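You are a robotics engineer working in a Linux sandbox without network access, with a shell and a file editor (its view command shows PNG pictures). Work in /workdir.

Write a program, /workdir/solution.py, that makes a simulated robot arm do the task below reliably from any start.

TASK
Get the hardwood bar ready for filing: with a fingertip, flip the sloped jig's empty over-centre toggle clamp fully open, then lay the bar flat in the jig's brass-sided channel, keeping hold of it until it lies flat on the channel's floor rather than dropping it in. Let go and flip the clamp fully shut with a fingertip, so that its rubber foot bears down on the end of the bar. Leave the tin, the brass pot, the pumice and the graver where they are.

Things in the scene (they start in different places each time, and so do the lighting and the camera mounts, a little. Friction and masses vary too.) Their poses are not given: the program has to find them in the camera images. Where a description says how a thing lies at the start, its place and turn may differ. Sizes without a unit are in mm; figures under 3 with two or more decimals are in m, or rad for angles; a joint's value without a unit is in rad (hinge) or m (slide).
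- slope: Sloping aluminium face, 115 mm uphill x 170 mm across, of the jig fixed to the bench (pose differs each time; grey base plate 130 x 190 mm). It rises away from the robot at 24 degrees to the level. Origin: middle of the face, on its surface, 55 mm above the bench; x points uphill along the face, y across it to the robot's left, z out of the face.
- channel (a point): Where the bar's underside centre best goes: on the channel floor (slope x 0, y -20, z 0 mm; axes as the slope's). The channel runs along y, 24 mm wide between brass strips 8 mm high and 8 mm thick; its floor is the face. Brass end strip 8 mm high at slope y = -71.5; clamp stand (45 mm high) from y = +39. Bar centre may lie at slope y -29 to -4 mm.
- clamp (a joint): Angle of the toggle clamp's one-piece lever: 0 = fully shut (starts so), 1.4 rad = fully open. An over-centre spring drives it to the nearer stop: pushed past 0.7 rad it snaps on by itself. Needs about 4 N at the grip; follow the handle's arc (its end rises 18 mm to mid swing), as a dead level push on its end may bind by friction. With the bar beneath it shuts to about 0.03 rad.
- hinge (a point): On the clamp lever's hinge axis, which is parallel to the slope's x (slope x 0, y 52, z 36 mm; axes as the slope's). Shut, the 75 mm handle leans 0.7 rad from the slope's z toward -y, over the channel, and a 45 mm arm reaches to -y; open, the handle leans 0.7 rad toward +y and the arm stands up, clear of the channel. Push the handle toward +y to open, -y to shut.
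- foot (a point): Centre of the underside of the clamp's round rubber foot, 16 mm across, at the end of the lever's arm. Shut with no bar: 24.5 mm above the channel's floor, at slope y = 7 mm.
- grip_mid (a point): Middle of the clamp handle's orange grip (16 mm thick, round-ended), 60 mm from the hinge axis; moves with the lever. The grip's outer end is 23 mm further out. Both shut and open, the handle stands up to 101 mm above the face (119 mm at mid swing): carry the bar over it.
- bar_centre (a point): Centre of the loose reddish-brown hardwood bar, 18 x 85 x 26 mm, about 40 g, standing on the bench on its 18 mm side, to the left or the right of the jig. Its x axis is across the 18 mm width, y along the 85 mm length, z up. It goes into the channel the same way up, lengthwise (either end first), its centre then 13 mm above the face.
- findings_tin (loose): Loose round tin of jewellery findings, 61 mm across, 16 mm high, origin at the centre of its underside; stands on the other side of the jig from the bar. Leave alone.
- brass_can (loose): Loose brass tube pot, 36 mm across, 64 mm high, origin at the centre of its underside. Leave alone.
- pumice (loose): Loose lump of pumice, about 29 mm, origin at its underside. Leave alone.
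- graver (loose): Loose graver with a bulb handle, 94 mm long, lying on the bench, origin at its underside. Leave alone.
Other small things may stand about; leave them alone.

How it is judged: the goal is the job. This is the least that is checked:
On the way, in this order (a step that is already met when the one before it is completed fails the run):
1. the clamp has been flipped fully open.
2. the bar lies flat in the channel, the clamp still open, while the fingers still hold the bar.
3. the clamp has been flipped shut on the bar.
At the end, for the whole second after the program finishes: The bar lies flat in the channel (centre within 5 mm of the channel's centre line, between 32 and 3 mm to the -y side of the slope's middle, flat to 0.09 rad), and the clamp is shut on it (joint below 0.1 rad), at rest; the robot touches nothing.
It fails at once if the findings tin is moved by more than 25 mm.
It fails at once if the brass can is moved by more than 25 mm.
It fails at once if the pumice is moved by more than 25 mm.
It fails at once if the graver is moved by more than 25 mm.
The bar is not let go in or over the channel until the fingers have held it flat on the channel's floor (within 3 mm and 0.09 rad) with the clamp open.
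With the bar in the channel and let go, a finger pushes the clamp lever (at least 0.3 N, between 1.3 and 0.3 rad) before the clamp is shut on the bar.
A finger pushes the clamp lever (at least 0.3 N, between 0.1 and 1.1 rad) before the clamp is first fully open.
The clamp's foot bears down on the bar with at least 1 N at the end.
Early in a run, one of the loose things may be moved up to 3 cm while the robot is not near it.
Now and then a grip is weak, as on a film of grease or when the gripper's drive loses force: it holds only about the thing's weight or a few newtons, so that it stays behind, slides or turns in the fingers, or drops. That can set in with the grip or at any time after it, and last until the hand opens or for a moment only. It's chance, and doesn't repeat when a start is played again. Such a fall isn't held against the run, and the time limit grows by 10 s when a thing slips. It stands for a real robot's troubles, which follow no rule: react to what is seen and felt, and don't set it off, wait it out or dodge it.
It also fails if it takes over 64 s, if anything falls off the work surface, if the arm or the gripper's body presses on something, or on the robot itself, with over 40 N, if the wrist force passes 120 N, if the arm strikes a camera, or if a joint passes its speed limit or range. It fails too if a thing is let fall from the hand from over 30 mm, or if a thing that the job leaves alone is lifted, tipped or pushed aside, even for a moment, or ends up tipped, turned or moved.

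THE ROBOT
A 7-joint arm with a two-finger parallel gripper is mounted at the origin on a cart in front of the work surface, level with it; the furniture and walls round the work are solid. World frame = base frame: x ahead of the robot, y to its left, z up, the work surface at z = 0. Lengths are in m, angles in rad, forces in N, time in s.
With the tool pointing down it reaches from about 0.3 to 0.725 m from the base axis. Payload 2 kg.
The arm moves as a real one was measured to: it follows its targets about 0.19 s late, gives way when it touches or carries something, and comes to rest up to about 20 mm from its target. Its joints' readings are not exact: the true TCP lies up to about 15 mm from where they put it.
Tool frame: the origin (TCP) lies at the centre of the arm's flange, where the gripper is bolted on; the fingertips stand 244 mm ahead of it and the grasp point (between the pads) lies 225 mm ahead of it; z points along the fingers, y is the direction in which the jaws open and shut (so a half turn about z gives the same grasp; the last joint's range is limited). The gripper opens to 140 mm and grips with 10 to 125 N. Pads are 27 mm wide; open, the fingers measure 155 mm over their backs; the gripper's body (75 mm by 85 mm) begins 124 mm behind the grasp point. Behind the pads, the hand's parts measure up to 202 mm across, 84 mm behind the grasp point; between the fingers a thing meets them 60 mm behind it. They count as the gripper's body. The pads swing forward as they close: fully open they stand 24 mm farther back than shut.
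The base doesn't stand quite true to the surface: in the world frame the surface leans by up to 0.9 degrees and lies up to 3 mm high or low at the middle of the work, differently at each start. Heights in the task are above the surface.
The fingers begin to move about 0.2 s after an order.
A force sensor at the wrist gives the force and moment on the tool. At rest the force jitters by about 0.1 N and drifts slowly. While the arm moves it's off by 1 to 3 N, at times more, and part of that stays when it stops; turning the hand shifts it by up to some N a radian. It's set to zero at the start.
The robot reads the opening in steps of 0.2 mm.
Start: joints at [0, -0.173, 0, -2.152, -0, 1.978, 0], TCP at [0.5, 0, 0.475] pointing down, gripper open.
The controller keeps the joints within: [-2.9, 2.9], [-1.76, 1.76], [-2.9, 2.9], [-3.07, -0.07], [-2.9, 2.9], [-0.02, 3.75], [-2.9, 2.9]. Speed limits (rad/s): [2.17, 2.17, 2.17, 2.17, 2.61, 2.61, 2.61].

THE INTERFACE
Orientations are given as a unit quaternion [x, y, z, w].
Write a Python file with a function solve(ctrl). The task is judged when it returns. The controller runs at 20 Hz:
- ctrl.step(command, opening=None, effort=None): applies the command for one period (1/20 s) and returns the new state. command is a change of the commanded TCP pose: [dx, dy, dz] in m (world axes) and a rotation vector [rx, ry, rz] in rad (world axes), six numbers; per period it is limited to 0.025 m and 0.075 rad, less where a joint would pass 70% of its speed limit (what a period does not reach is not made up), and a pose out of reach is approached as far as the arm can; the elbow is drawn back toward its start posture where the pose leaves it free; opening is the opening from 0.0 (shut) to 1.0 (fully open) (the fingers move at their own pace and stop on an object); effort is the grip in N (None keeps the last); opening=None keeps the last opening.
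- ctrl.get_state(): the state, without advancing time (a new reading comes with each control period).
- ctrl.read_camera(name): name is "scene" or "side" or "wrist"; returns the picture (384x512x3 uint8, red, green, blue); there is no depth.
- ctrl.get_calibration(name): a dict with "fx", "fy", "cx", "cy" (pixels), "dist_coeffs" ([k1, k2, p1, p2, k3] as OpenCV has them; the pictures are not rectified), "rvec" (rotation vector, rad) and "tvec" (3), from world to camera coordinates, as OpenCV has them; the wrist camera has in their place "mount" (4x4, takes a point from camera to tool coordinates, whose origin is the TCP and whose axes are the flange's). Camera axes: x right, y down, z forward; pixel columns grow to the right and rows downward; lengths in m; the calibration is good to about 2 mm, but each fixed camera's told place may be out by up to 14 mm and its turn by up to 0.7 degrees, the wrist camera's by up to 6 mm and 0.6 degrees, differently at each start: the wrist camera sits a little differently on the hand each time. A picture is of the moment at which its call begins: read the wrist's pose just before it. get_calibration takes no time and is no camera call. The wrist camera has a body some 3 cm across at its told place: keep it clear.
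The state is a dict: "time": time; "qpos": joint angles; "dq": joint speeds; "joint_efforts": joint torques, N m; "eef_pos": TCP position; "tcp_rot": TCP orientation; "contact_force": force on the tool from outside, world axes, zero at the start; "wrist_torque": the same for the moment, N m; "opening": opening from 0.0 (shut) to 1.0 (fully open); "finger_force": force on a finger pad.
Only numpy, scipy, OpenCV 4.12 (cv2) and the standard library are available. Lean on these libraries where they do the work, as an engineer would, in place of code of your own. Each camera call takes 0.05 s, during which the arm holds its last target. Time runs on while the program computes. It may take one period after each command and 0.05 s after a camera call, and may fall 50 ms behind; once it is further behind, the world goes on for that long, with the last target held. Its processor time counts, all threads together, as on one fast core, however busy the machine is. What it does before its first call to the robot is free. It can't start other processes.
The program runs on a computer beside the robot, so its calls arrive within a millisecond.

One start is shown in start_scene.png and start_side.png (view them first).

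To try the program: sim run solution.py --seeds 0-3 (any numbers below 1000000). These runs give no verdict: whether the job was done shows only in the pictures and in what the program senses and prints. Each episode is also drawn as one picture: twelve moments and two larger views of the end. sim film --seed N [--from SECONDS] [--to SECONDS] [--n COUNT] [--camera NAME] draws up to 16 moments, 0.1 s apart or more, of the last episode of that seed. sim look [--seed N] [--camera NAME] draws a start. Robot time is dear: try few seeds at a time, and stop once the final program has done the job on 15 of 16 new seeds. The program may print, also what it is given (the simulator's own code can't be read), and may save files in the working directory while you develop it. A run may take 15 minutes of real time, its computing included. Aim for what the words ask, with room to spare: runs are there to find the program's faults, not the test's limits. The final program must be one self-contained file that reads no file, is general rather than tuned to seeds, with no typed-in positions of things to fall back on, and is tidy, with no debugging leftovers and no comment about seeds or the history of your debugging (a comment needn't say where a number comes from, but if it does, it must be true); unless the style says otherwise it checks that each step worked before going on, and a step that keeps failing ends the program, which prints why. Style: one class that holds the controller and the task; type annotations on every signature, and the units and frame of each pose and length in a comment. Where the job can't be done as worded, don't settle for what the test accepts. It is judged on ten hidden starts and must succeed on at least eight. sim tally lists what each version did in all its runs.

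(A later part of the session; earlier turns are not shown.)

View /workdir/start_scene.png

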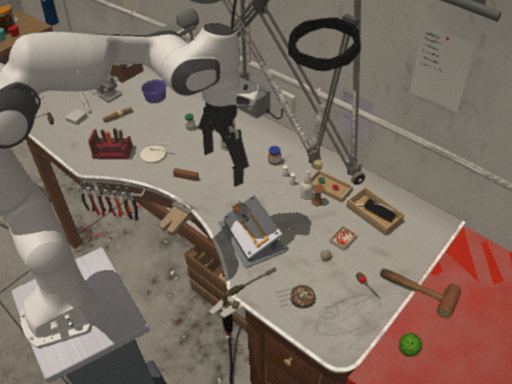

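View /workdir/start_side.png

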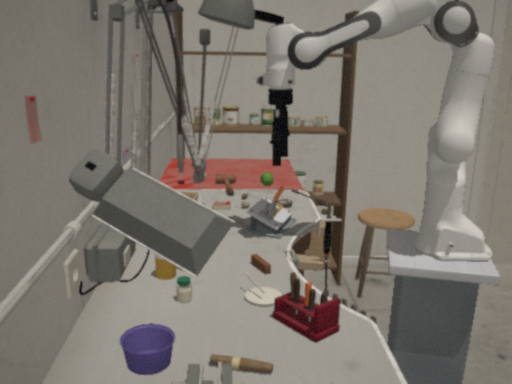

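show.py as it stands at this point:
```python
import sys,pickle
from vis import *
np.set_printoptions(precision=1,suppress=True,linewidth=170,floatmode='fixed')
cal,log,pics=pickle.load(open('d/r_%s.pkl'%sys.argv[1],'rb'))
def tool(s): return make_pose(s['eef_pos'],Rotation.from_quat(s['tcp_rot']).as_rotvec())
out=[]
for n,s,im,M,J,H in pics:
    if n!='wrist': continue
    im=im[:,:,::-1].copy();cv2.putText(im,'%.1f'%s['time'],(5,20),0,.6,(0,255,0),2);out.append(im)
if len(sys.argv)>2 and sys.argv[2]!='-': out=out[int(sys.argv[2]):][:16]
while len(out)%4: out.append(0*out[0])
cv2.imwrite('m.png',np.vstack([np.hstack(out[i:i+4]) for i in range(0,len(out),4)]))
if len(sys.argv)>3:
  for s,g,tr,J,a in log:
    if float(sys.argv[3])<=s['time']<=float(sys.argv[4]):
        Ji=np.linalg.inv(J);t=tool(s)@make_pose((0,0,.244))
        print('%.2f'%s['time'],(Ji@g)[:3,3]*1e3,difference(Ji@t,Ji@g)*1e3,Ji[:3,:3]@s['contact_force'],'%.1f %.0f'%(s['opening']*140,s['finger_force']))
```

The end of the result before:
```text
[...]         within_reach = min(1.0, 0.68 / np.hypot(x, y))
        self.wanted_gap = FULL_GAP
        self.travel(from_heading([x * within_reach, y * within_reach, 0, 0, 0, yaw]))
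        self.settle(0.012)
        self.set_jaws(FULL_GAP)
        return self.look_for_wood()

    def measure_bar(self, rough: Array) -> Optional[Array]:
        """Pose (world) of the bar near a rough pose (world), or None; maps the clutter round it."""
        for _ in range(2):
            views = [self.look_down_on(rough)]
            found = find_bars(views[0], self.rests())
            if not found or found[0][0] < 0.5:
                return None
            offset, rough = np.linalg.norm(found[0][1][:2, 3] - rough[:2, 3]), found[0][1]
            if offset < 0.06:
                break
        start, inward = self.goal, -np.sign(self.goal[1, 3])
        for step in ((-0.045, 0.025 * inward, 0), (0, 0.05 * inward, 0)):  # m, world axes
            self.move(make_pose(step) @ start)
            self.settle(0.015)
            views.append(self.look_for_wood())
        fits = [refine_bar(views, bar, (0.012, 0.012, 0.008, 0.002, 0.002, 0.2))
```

```bash
cd /workdir && python3 show.py 0826 - 56.5 60.6; python3 show.py 1424 4 24.9 27.8
```

View /workdir/m.png

```text
56.52 [  0.3 -19.1  32.1] [-0.9 -0.1  4.2  0.5  2.4 -0.5] [1.2 1.2 0.0] 17.8 5
56.58 [  0.3 -19.1  31.2] [-0.8 -0.0  4.0  0.7  2.3 -0.7] [ 1.3  1.2 -0.2] 17.8 5
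56.62 [  0.3 -19.1  30.3] [-0.7 -0.0  3.8  0.7  2.2 -0.8] [ 1.4  1.3 -0.2] 17.8 5
56.67 [  0.3 -19.1  29.4] [-0.6 -0.0  3.7  0.8  2.0 -0.9] [ 1.1  1.1 -0.0] 17.8 5
56.73 [  0.3 -19.1  28.5] [-0.5 -0.0  3.6  0.8  1.8 -0.9] [ 1.1  1.1 -0.3] 17.8 5
56.77 [  0.3 -19.1  27.6] [-0.4  0.0  3.5  0.7  1.6 -0.9] [ 1.2  1.1 -0.3] 17.8 5
56.83 [  0.3 -19.1  26.7] [-0.3  0.0  3.5  0.7  1.4 -0.8] [ 1.4  1.5 -0.2] 17.8 5
56.88 [  0.3 -19.1  25.8] [-0.2  0.0  3.5  0.6  1.3 -0.8] [ 1.1  1.5 -0.4] 17.8 5
56.92 [  0.3 -19.1  24.9] [-0.2  0.1  3.5  0.6  1.1 -0.7] [ 1.3  1.5 -0.3] 17.8 5
56.98 [  0.3 -19.1  24.0] [-0.1  0.1  3.5  0.5  0.9 -0.7] [ 1.5  1.5 -0.4] 17.8 5
57.02 [  0.3 -19.1  23.1] [-0.1  0.1  3.5  0.4  0.8 -0.6] [ 1.4  1.0 -0.2] 17.8 5
57.08 [  0.3 -19.1  22.2] [ 0.0  0.1  3.5  0.4  0.7 -0.6] [1.0 1.3 0.3] 17.8 5
57.12 [  0.3 -19.1  21.3] [ 0.0  0.1  3.6  0.3  0.6 -0.5] [0.9 1.3 0.2] 17.8 5
57.17 [  0.3 -19.1  20.4] [ 0.1  0.1  3.6  0.3  0.5 -0.5] [1.2 1.5 0.1] 17.8 5
57.23 [  0.3 -19.1  19.5] [ 0.1  0.1  3.6  0.2  0.4 -0.4] [ 1.0  1.3 -0.0] 17.8 5
57.27 [  0.3 -19.1  18.6] [ 0.1  0.1  3.6  0.2  0.3 -0.4] [1.1 1.0 0.2] 17.8 5
57.33 [  0.3 -19.1  17.7] [ 0.1  0.1  3.7  0.2  0.3 -0.3] [1.2 1.0 0.0] 17.8 5
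57.38 [  0.3 -19.1  16.8] [ 0.1  0.0  3.7  0.1  0.2 -0.3] [1.3 1.0 0.1] 17.8 5
57.42 [  0.3 -19.1  15.9] [ 0.1  0.0  3.7  0.1  0.2 -0.3] [ 1.2  0.9 -0.0] 17.8 5
57.48 [  0.3 -19.1  15.0] [ 0.1  0.0  3.7  0.1  0.2 -0.2] [0.9 1.3 0.3] 17.8 5
57.52 [  0.3 -19.1  14.1] [ 0.1  0.0  3.7  0.1  0.1 -0.2] [1.2 1.4 0.5] 17.8 5
57.58 [  0.3 -19.1  13.2] [ 0.1 -0.0  3.8  0.0  0.1 -0.2] [0.9 1.1 1.0] 17.8 5
57.62 [  0.3 -19.1  12.3] [ 0.1 -0.0  4.0 -0.0  0.1 -0.2] [0.9 1.2 0.6] 17.8 5
57.67 [  0.3 -19.1  11.4] [ 0.1 -0.0  4.2 -0.1  0.1 -0.2] [0.8 1.1 0.7] 17.8 5
57.73 [  0.3 -19.1  10.5] [ 0.1 -0.0  4.4 -0.1 -0.1 -0.1] [0.8 1.0 0.7] 17.8 5
57.77 [  0.3 -19.1   9.6] [ 0.2 -0.0  4.6 -0.2 -0.1 -0.1] [0.8 1.0 0.8] 17.8 5
57.83 [  0.3 -19.1   8.7] [ 0.2 -0.0  4.7 -0.2 -0.3 -0.1] [0.9 1.2 1.1] 17.8 5
57.88 [  0.3 -19.1   7.8] [ 0.2 -0.0  4.8 -0.2 -0.3 -0.0] [0.7 1.1 0.9] 17.8 5
57.92 [  0.3 -19.1   6.9] [ 0.2 -0.0  4.8 -0.2 -0.3  0.0] [-0.6  1.1  6.6] 17.8 9
57.98 [  0.3 -19.1   9.7] [ 1.4 -0.1  2.1 -0.3 -3.3  0.0] [1.3 1.2 1.1] 18.0 1
58.02 [  0.3 -19.1   9.7] [ 2.1 -0.1  2.0 -0.4 -4.6  0.1] [1.8 1.3 1.6] 18.0 1
58.08 [  0.3 -19.1   9.7] [ 2.2 -0.1  2.0 -0.6 -4.7  0.1] [-0.1  0.9  3.7] 18.0 3
58.12 [  0.3 -19.1   9.7] [ 2.2 -0.1  2.0 -0.7 -4.6  0.2] [-0.4  1.0  4.3] 18.0 4
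58.17 [  0.3 -19.1   9.7] [ 2.2 -0.1  2.0 -0.8 -4.6  0.3] [-0.4  1.1  5.1] 18.0 5
58.23 [  0.3 -19.1   8.8] [ 2.2 -0.1  2.9 -0.9 -4.6  0.4] [-0.3  1.1  4.9] 17.8 5
58.27 [  0.3 -19.1   7.9] [ 2.2 -0.1  3.8 -1.0 -4.6  0.5] [-0.7  1.0  5.3] 17.8 5
58.33 [  0.3 -19.1   7.0] [ 2.2 -0.1  4.7 -1.1 -4.6  0.6] [-0.4  1.1  5.4] 17.8 5
58.38 [  0.3 -19.1   6.1] [ 2.2 -0.1  5.6 -1.3 -4.6  0.7] [-0.3  1.2  5.8] 17.8 5
58.42 [  0.3 -19.1   5.2] [ 2.2 -0.1  6.5 -1.4 -4.6  0.8] [-0.4  1.2  5.9] 17.8 5
58.48 [  0.3 -19.1   4.3] [ 2.2 -0.1  7.4 -1.5 -4.6  0.8] [-0.4  1.1  6.0] 17.8 5
58.52 [  0.3 -19.1   3.4] [ 2.1 -0.1  8.3 -1.6 -4.5  0.9] [-0.6  1.0  7.1] 17.8 6
58.58 [  0.3 -19.1   2.5] [ 2.1 -0.1  9.1 -1.8 -4.5  1.1] [-0.6  1.2  7.7] 17.8 6
58.62 [  0.3 -19.1   1.6] [ 2.1 -0.1 10.0 -1.9 -4.5  1.2] [-0.7  1.0  8.6] 17.8 7
58.67 [  0.3 -19.1   0.7] [ 2.1 -0.1 10.9 -2.0 -4.4  1.3] [-0.6  1.2  9.3] 18.0 6
58.73 [  0.3 -19.1  -0.2] [ 2.1 -0.1 11.8 -2.1 -4.5  1.4] [-0.8  1.4 10.5] 18.0 7
58.77 [  0.3 -19.1  -1.1] [ 2.1 -0.1 12.7 -2.2 -4.5  1.5] [-1.3  1.2 11.5] 18.0 7
58.83 [  0.3 -19.1  -2.0] [ 2.1 -0.1 13.5 -2.3 -4.5  1.6] [-1.5  1.1 13.0] 18.0 8
58.88 [  0.3 -19.1  -2.9] [ 2.1 -0.1 14.4 -2.4 -4.5  1.7] [-1.9  1.1 14.4] 18.0 9
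58.92 [  0.3 -19.1   9.5] [ 2.1 -0.2  2.0 -2.5 -4.6  1.7] [-2.1  1.1 15.8] 18.0 10
58.98 [  0.3 -19.1   9.5] [ 2.1 -0.2  2.0 -2.6 -4.7  1.8] [-2.2  1.0 16.2] 18.0 10
59.02 [  0.3 -19.1   9.5] [ 2.2 -0.2  2.0 -2.6 -4.8  1.8] [-1.9  1.2 13.3] 18.0 8
59.08 [  0.3 -19.1   9.5] [ 2.2 -0.2  2.0 -2.6 -4.8  1.8] [-1.9  1.3 13.2] 18.0 8
59.12 [  0.3 -19.1   9.5] [ 2.2 -0.2  2.0 -2.6 -4.8  1.8] [-2.1  1.1 13.2] 18.0 8
59.23 [  0.9 -19.5   8.2] [ 2.2 -0.2  2.0 -2.6 -4.8  1.8] [-1.9  1.3 13.2] 18.0 8
59.27 [  0.9 -19.5   8.2] [ 2.2 -0.2  2.0 -2.7 -4.8  1.9] [-2.0  1.0 13.3] 18.0 8
59.33 [  0.9 -19.5   8.2] [ 2.2 -0.2  2.0 -2.7 -4.8  1.9] [-2.0  1.2 13.1] 18.0 8
59.38 [  0.9 -19.5   8.2] [ 2.2 -0.2  2.0 -2.8 -4.8  2.0] [-2.1  1.3 13.3] 18.0 8
59.42 [  0.9 -19.5   8.2] [-0.3 -0.2  1.9 -3.1  1.1  2.0] [-16.1   1.7  37.2] 27.6 19
59.48 [  0.9 -19.5   8.2] [-5.3 -0.2  1.8 -3.5 10.5  2.3] [-1.1  1.1  1.3] 39.9 0
59.52 [  0.9 -19.5   8.2] [-5.1 -0.2  1.2 -3.5  9.3  2.4] [-7.3  1.9 18.8] 42.0 9
59.58 [  0.9 -19.6   9.4] [-5.1 -0.1  0.1 -3.5  9.2  2.5] [-6.6  1.6 13.4] 42.0 6
59.62 [  0.9 -19.7  12.7] [-5.1  0.0 -3.2 -3.5  9.3  2.7] [-6.5  0.9 15.5] 42.0 8
59.67 [  1.0 -20.0  17.3] [-5.2  0.2 -7.9 -3.5  9.3  2.8] [-6.4  1.2 15.4] 42.0 8
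59.73 [  1.0 -20.2  22.9] [ -5.2   0.5 -13.4  -3.4   9.4   3.0] [-6.3  1.4 12.9] 42.0 6
59.77 [  1.1 -20.5  28.7] [ -5.1   0.8 -19.1  -3.4   9.3   3.1] [-6.1  1.5 10.1] 42.0 5
59.83 [  1.1 -20.8  34.3] [ -5.1   1.0 -24.6  -3.3   9.2   3.2] [-0.1  1.6  1.4] 42.0 1
59.88 [ -4.3 -12.2  16.2] [ 1.7 -7.7 -6.0 -0.1 -1.9 -0.1] [ 1.3  1.3 -0.6] 42.0 0
59.92 [ -4.3 -12.2  16.2] [ 3.9 -7.9 -5.0 -0.3 -5.2 -0.4] [1.5 0.6 0.6] 42.0 0
59.98 [ -4.3 -12.2  16.2] [ 5.2 -7.4 -4.6 -0.2 -7.0 -1.0] [2.3 0.6 0.5] 42.0 0
60.02 [ -4.3 -12.2  16.2] [ 4.9 -5.7 -4.9  0.5 -6.5 -1.7] [1.5 0.9 0.3] 42.0 0
60.08 [ -4.3 -12.2  16.2] [ 4.3 -3.5 -5.5  1.7 -5.2 -1.7] [1.5 1.1 0.4] 42.0 0
60.12 [ -4.3 -12.2  16.2] [ 3.6 -1.3 -6.2  2.9 -3.9 -1.3] [ 1.4  1.6 -0.1] 42.0 0
60.17 [ -4.3 -12.2  16.2] [ 3.0  0.2 -6.8  3.7 -2.8 -1.1] [ 0.9 -1.3  3.8] 42.0 3
60.23 [ -4.3 -12.2  16.2] [ 3.1 -0.0 -6.8  3.3 -3.0 -2.0] [0.2 2.5 4.3] 42.0 2
60.27 [ -4.3 -12.2  16.2] [ 3.1  0.0 -6.8  3.2 -3.0 -2.0] [0.6 1.6 4.1] 42.0 2
60.33 [ -4.3 -12.2  16.2] [ 3.1  0.1 -6.8  3.2 -3.0 -1.8] [0.5 0.3 4.2] 42.0 2
60.38 [ -4.1 -12.5  17.4] [ 2.9  0.5 -7.9  3.0 -2.6 -1.7] [0.5 1.2 4.0] 42.0 2
60.42 [ -3.5 -13.6  20.4] [  2.3   1.5 -11.0   2.6  -1.6  -1.2] [0.6 1.5 4.2] 42.0 2
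60.48 [ -2.6 -15.0  24.8] [  1.4   2.9 -15.4   2.0  -0.1  -0.6] [0.7 1.3 4.0] 42.0 2
60.52 [ -1.6 -16.7  29.8] [  0.4   4.6 -20.3   1.4   1.5  -0.0] [0.6 1.7 2.9] 42.0 1
60.58 [ -0.5 -18.3  34.8] [ -0.4   6.1 -25.1   0.7   2.8   0.5] [ 1.4  1.4 -0.4] 42.0 0
24.96 [ -0.0 -18.5  44.1] [ 1.2 -1.2  0.8 -1.1 -2.6  1.4] [-1.0  0.1  0.3] 15.5 42
25.01 [ -0.0 -18.5  43.2] [ 1.5 -1.1  1.8 -1.2 -3.1  0.9] [-1.1  0.0  0.2] 15.5 42
25.06 [ -0.0 -18.5  42.3] [ 1.5 -1.1  2.7 -1.5 -3.4  1.0] [-1.4 -0.1  0.5] 15.5 42
25.11 [ -0.0 -18.5  41.4] [ 1.3 -1.0  3.4 -2.1 -3.5  1.3] [-1.2 -0.2  0.3] 15.5 42
25.16 [ -0.0 -18.5  40.5] [ 1.0 -0.9  4.0 -2.8 -3.2  1.5] [-1.5  0.1  0.4] 15.5 42
25.21 [ -0.0 -18.5  39.6] [ 0.6 -0.7  4.4 -3.4 -2.7  1.7] [-1.4  0.1  0.3] 15.5 42
25.26 [ -0.0 -18.5  38.7] [ 0.2 -0.4  4.7 -3.7 -2.2  1.8] [-1.2  0.1  0.7] 15.5 42
25.31 [ -0.0 -18.5  37.8] [-0.2 -0.0  4.9 -3.7 -1.7  1.8] [-1.3  0.2  0.6] 15.5 42
25.36 [ -0.0 -18.5  36.9] [-0.5  0.5  5.0 -3.5 -1.3  2.0] [-1.1  0.4  0.4] 15.5 42
25.41 [ -0.0 -18.5  36.0] [-0.9  1.1  5.1 -3.1 -0.8  2.1] [-1.1  0.0  0.5] 15.5 42
25.46 [ -0.0 -18.5  35.1] [-1.1  1.5  5.1 -2.7 -0.5  2.2] [-1.4  0.1  0.4] 15.5 42
25.51 [ -0.0 -18.5  34.2] [-1.2  1.8  5.0 -2.3 -0.2  2.2] [-1.4  0.3  0.7] 15.5 42
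25.56 [ -0.0 -18.5  33.3] [-1.3  2.0  4.9 -1.9  0.0  2.1] [-1.4  0.1  0.8] 15.5 42
25.61 [ -0.0 -18.5  32.4] [-1.3  2.0  4.8 -1.6  0.3  2.0] [-1.2 -0.2  0.6] 15.5 42
25.66 [ -0.0 -18.5  31.5] [-1.2  2.0  4.7 -1.3  0.4  1.9] [-1.4 -0.3  0.4] 15.5 42
25.71 [ -0.0 -18.5  30.6] [-1.1  1.9  4.6 -1.1  0.5  1.7] [-1.4  0.1  0.4] 15.5 42
25.76 [ -0.0 -18.5  29.7] [-1.0  1.7  4.4 -1.0  0.6  1.4] [-1.6 -0.0  0.3] 15.5 42
25.81 [ -0.0 -18.5  28.8] [-0.8  1.4  4.2 -0.9  0.6  1.2] [-1.8  0.3  0.1] 15.5 42
25.86 [ -0.0 -18.5  27.9] [-0.7  1.2  4.1 -0.9  0.6  1.0] [-1.7  0.2  0.1] 15.5 42
25.91 [ -0.0 -18.5  27.0] [-0.5  0.9  4.0 -0.9  0.5  0.8] [-1.6  0.2 -0.0] 15.5 42
25.96 [ -0.0 -18.5  26.1] [-0.4  0.7  3.8 -0.9  0.5  0.7] [-1.9  0.1  0.3] 15.5 42
26.01 [ -0.0 -18.5  25.2] [-0.2  0.5  3.8 -1.0  0.5  0.5] [-1.7  0.2 -0.1] 15.5 42
26.06 [ -0.0 -18.5  24.3] [-0.1  0.3  3.7 -1.0  0.4  0.4] [-1.7 -0.0  0.2] 15.5 42
26.11 [ -0.0 -18.5  23.4] [-0.0  0.2  3.6 -1.0  0.4  0.3] [-1.6 -0.1  0.0] 15.5 42
26.16 [ -0.0 -18.5  22.5] [ 0.1  0.1  3.6 -1.0  0.3  0.2] [-1.8 -0.0  0.3] 15.5 42
26.21 [ -0.0 -18.5  21.6] [ 0.1  0.0  3.6 -1.1  0.2  0.1] [-1.9  0.2  0.1] 15.5 42
26.26 [ -0.0 -18.5  20.7] [ 0.2 -0.0  3.5 -1.1  0.2  0.1] [-1.9 -0.1 -0.2] 15.5 42
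26.31 [ -0.0 -18.5  19.8] [ 0.2 -0.0  3.6 -1.1  0.1  0.0] [-1.8  0.3  0.1] 15.5 42
26.36 [ -0.0 -18.5  18.9] [ 0.2 -0.1  3.6 -1.1 -0.0 -0.0] [-1.6  0.5  0.4] 15.5 42
26.41 [ -0.0 -18.5  18.0] [ 0.3 -0.1  3.6 -1.2 -0.1 -0.0] [-1.8  0.4  0.5] 15.5 42
26.46 [ -0.0 -18.5  17.1] [ 0.3 -0.2  3.6 -1.2 -0.2 -0.1] [-1.5  0.5 -0.0] 15.5 42
26.51 [ -0.0 -18.5  16.2] [ 0.3 -0.3  3.6 -1.3 -0.3 -0.1] [-1.6  0.2  0.2] 15.5 42
26.56 [ -0.0 -18.5  15.3] [ 0.4 -0.4  3.6 -1.4 -0.4 -0.2] [-1.4  0.2 -0.0] 15.5 42
26.61 [ -0.0 -18.5  14.4] [ 0.8 -0.4  3.9 -1.2 -1.4 -0.2] [-2.8  0.2  8.3] 15.5 43
26.66 [ -0.0 -18.5  16.3] [ 1.6 -0.4  2.2 -2.0 -3.7 -0.4] [-1.4  0.0  4.1] 15.5 42
26.71 [ -0.0 -18.5  16.3] [ 2.0 -0.5  2.1 -2.8 -5.0 -0.3] [-2.8  0.8  4.2] 15.5 43
26.76 [ -0.0 -18.5  16.3] [ 2.1 -0.5  2.1 -2.7 -5.3 -0.4] [-3.2  1.0  4.3] 15.5 43
26.81 [ -0.0 -18.5  16.3] [ 2.1 -0.5  2.1 -2.7 -5.3 -0.4] [-3.4  1.0  4.6] 15.5 43
26.86 [ -0.0 -18.5  16.3] [ 2.1 -0.5  2.1 -2.7 -5.3 -0.5] [-3.4  1.2  4.7] 15.5 43
26.91 [ -0.0 -18.5  15.4] [ 2.1 -0.5  3.0 -2.6 -5.3 -0.5] [-3.4  1.3  4.4] 15.5 43
26.96 [ -0.0 -18.5  14.5] [ 2.1 -0.5  3.9 -2.6 -5.3 -0.5] [-3.3  1.0  4.5] 15.5 43
27.01 [ -0.0 -18.5  13.6] [ 2.1 -0.5  4.8 -2.7 -5.4  0.2] [-3.3  1.3  5.4] 15.5 43
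27.06 [ -0.0 -18.5  12.7] [ 2.0 -0.6  5.7 -2.8 -5.9  0.6] [-3.4  1.2  5.9] 15.5 43
27.11 [ -0.0 -18.5  11.8] [ 2.0 -0.5  6.5 -3.0 -6.7  0.8] [-4.0  1.4  7.3] 15.5 43
27.16 [ -0.0 -18.5  10.9] [ 2.0 -0.5  7.3 -3.3 -7.7  0.8] [-4.1  1.5  8.4] 15.5 43
27.21 [ -0.0 -18.5  10.0] [ 2.0 -0.5  8.1 -3.6 -8.6  0.9] [-4.0  1.3  9.2] 15.5 43
27.26 [ -0.0 -18.5   9.1] [ 1.9 -0.5  9.0 -4.0 -9.6  0.9] [-4.1  1.0 10.4] 15.5 43
27.31 [ -0.0 -18.5   8.2] [  1.9  -0.5   9.8  -4.2 -10.6   1.1] [-4.6  1.2 11.6] 15.5 43
27.36 [ -0.0 -18.5   7.3] [  1.9  -0.5  10.7  -4.6 -11.6   1.1] [-5.2  1.1 13.1] 15.5 43
27.41 [ -0.0 -18.5   6.4] [  1.9  -0.5  11.6  -5.0 -12.7   1.2] [-5.3  0.9 14.7] 15.5 44
27.46 [ -0.0 -18.5  16.0] [  1.9  -0.5   2.0  -5.3 -13.7   1.2] [-5.5  1.0 16.0] 15.5 44
27.51 [ -0.0 -18.5  16.0] [  1.9  -0.4   2.0  -5.5 -14.4   0.8] [-5.8  0.5 15.8] 15.5 44
27.56 [ -0.0 -18.5  16.0] [  2.0  -0.3   2.0  -4.7 -14.0  -2.9] [-5.9 -0.9 14.4] 15.5 44
27.61 [ -0.0 -18.5  16.0] [  2.1  -0.2   2.1  -4.0 -13.5  -6.2] [-7.2 -1.5 14.9] 15.5 44
27.66 [ -0.0 -18.5  16.0] [  2.0  -0.2   2.1  -3.7 -13.3  -7.3] [-7.2 -1.3 14.3] 15.5 44
27.76 [  0.8 -18.2  16.8] [  2.0  -0.2   0.9  -3.4 -13.1  -8.0] [-6.5 -0.9 11.6] 15.5 43
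```

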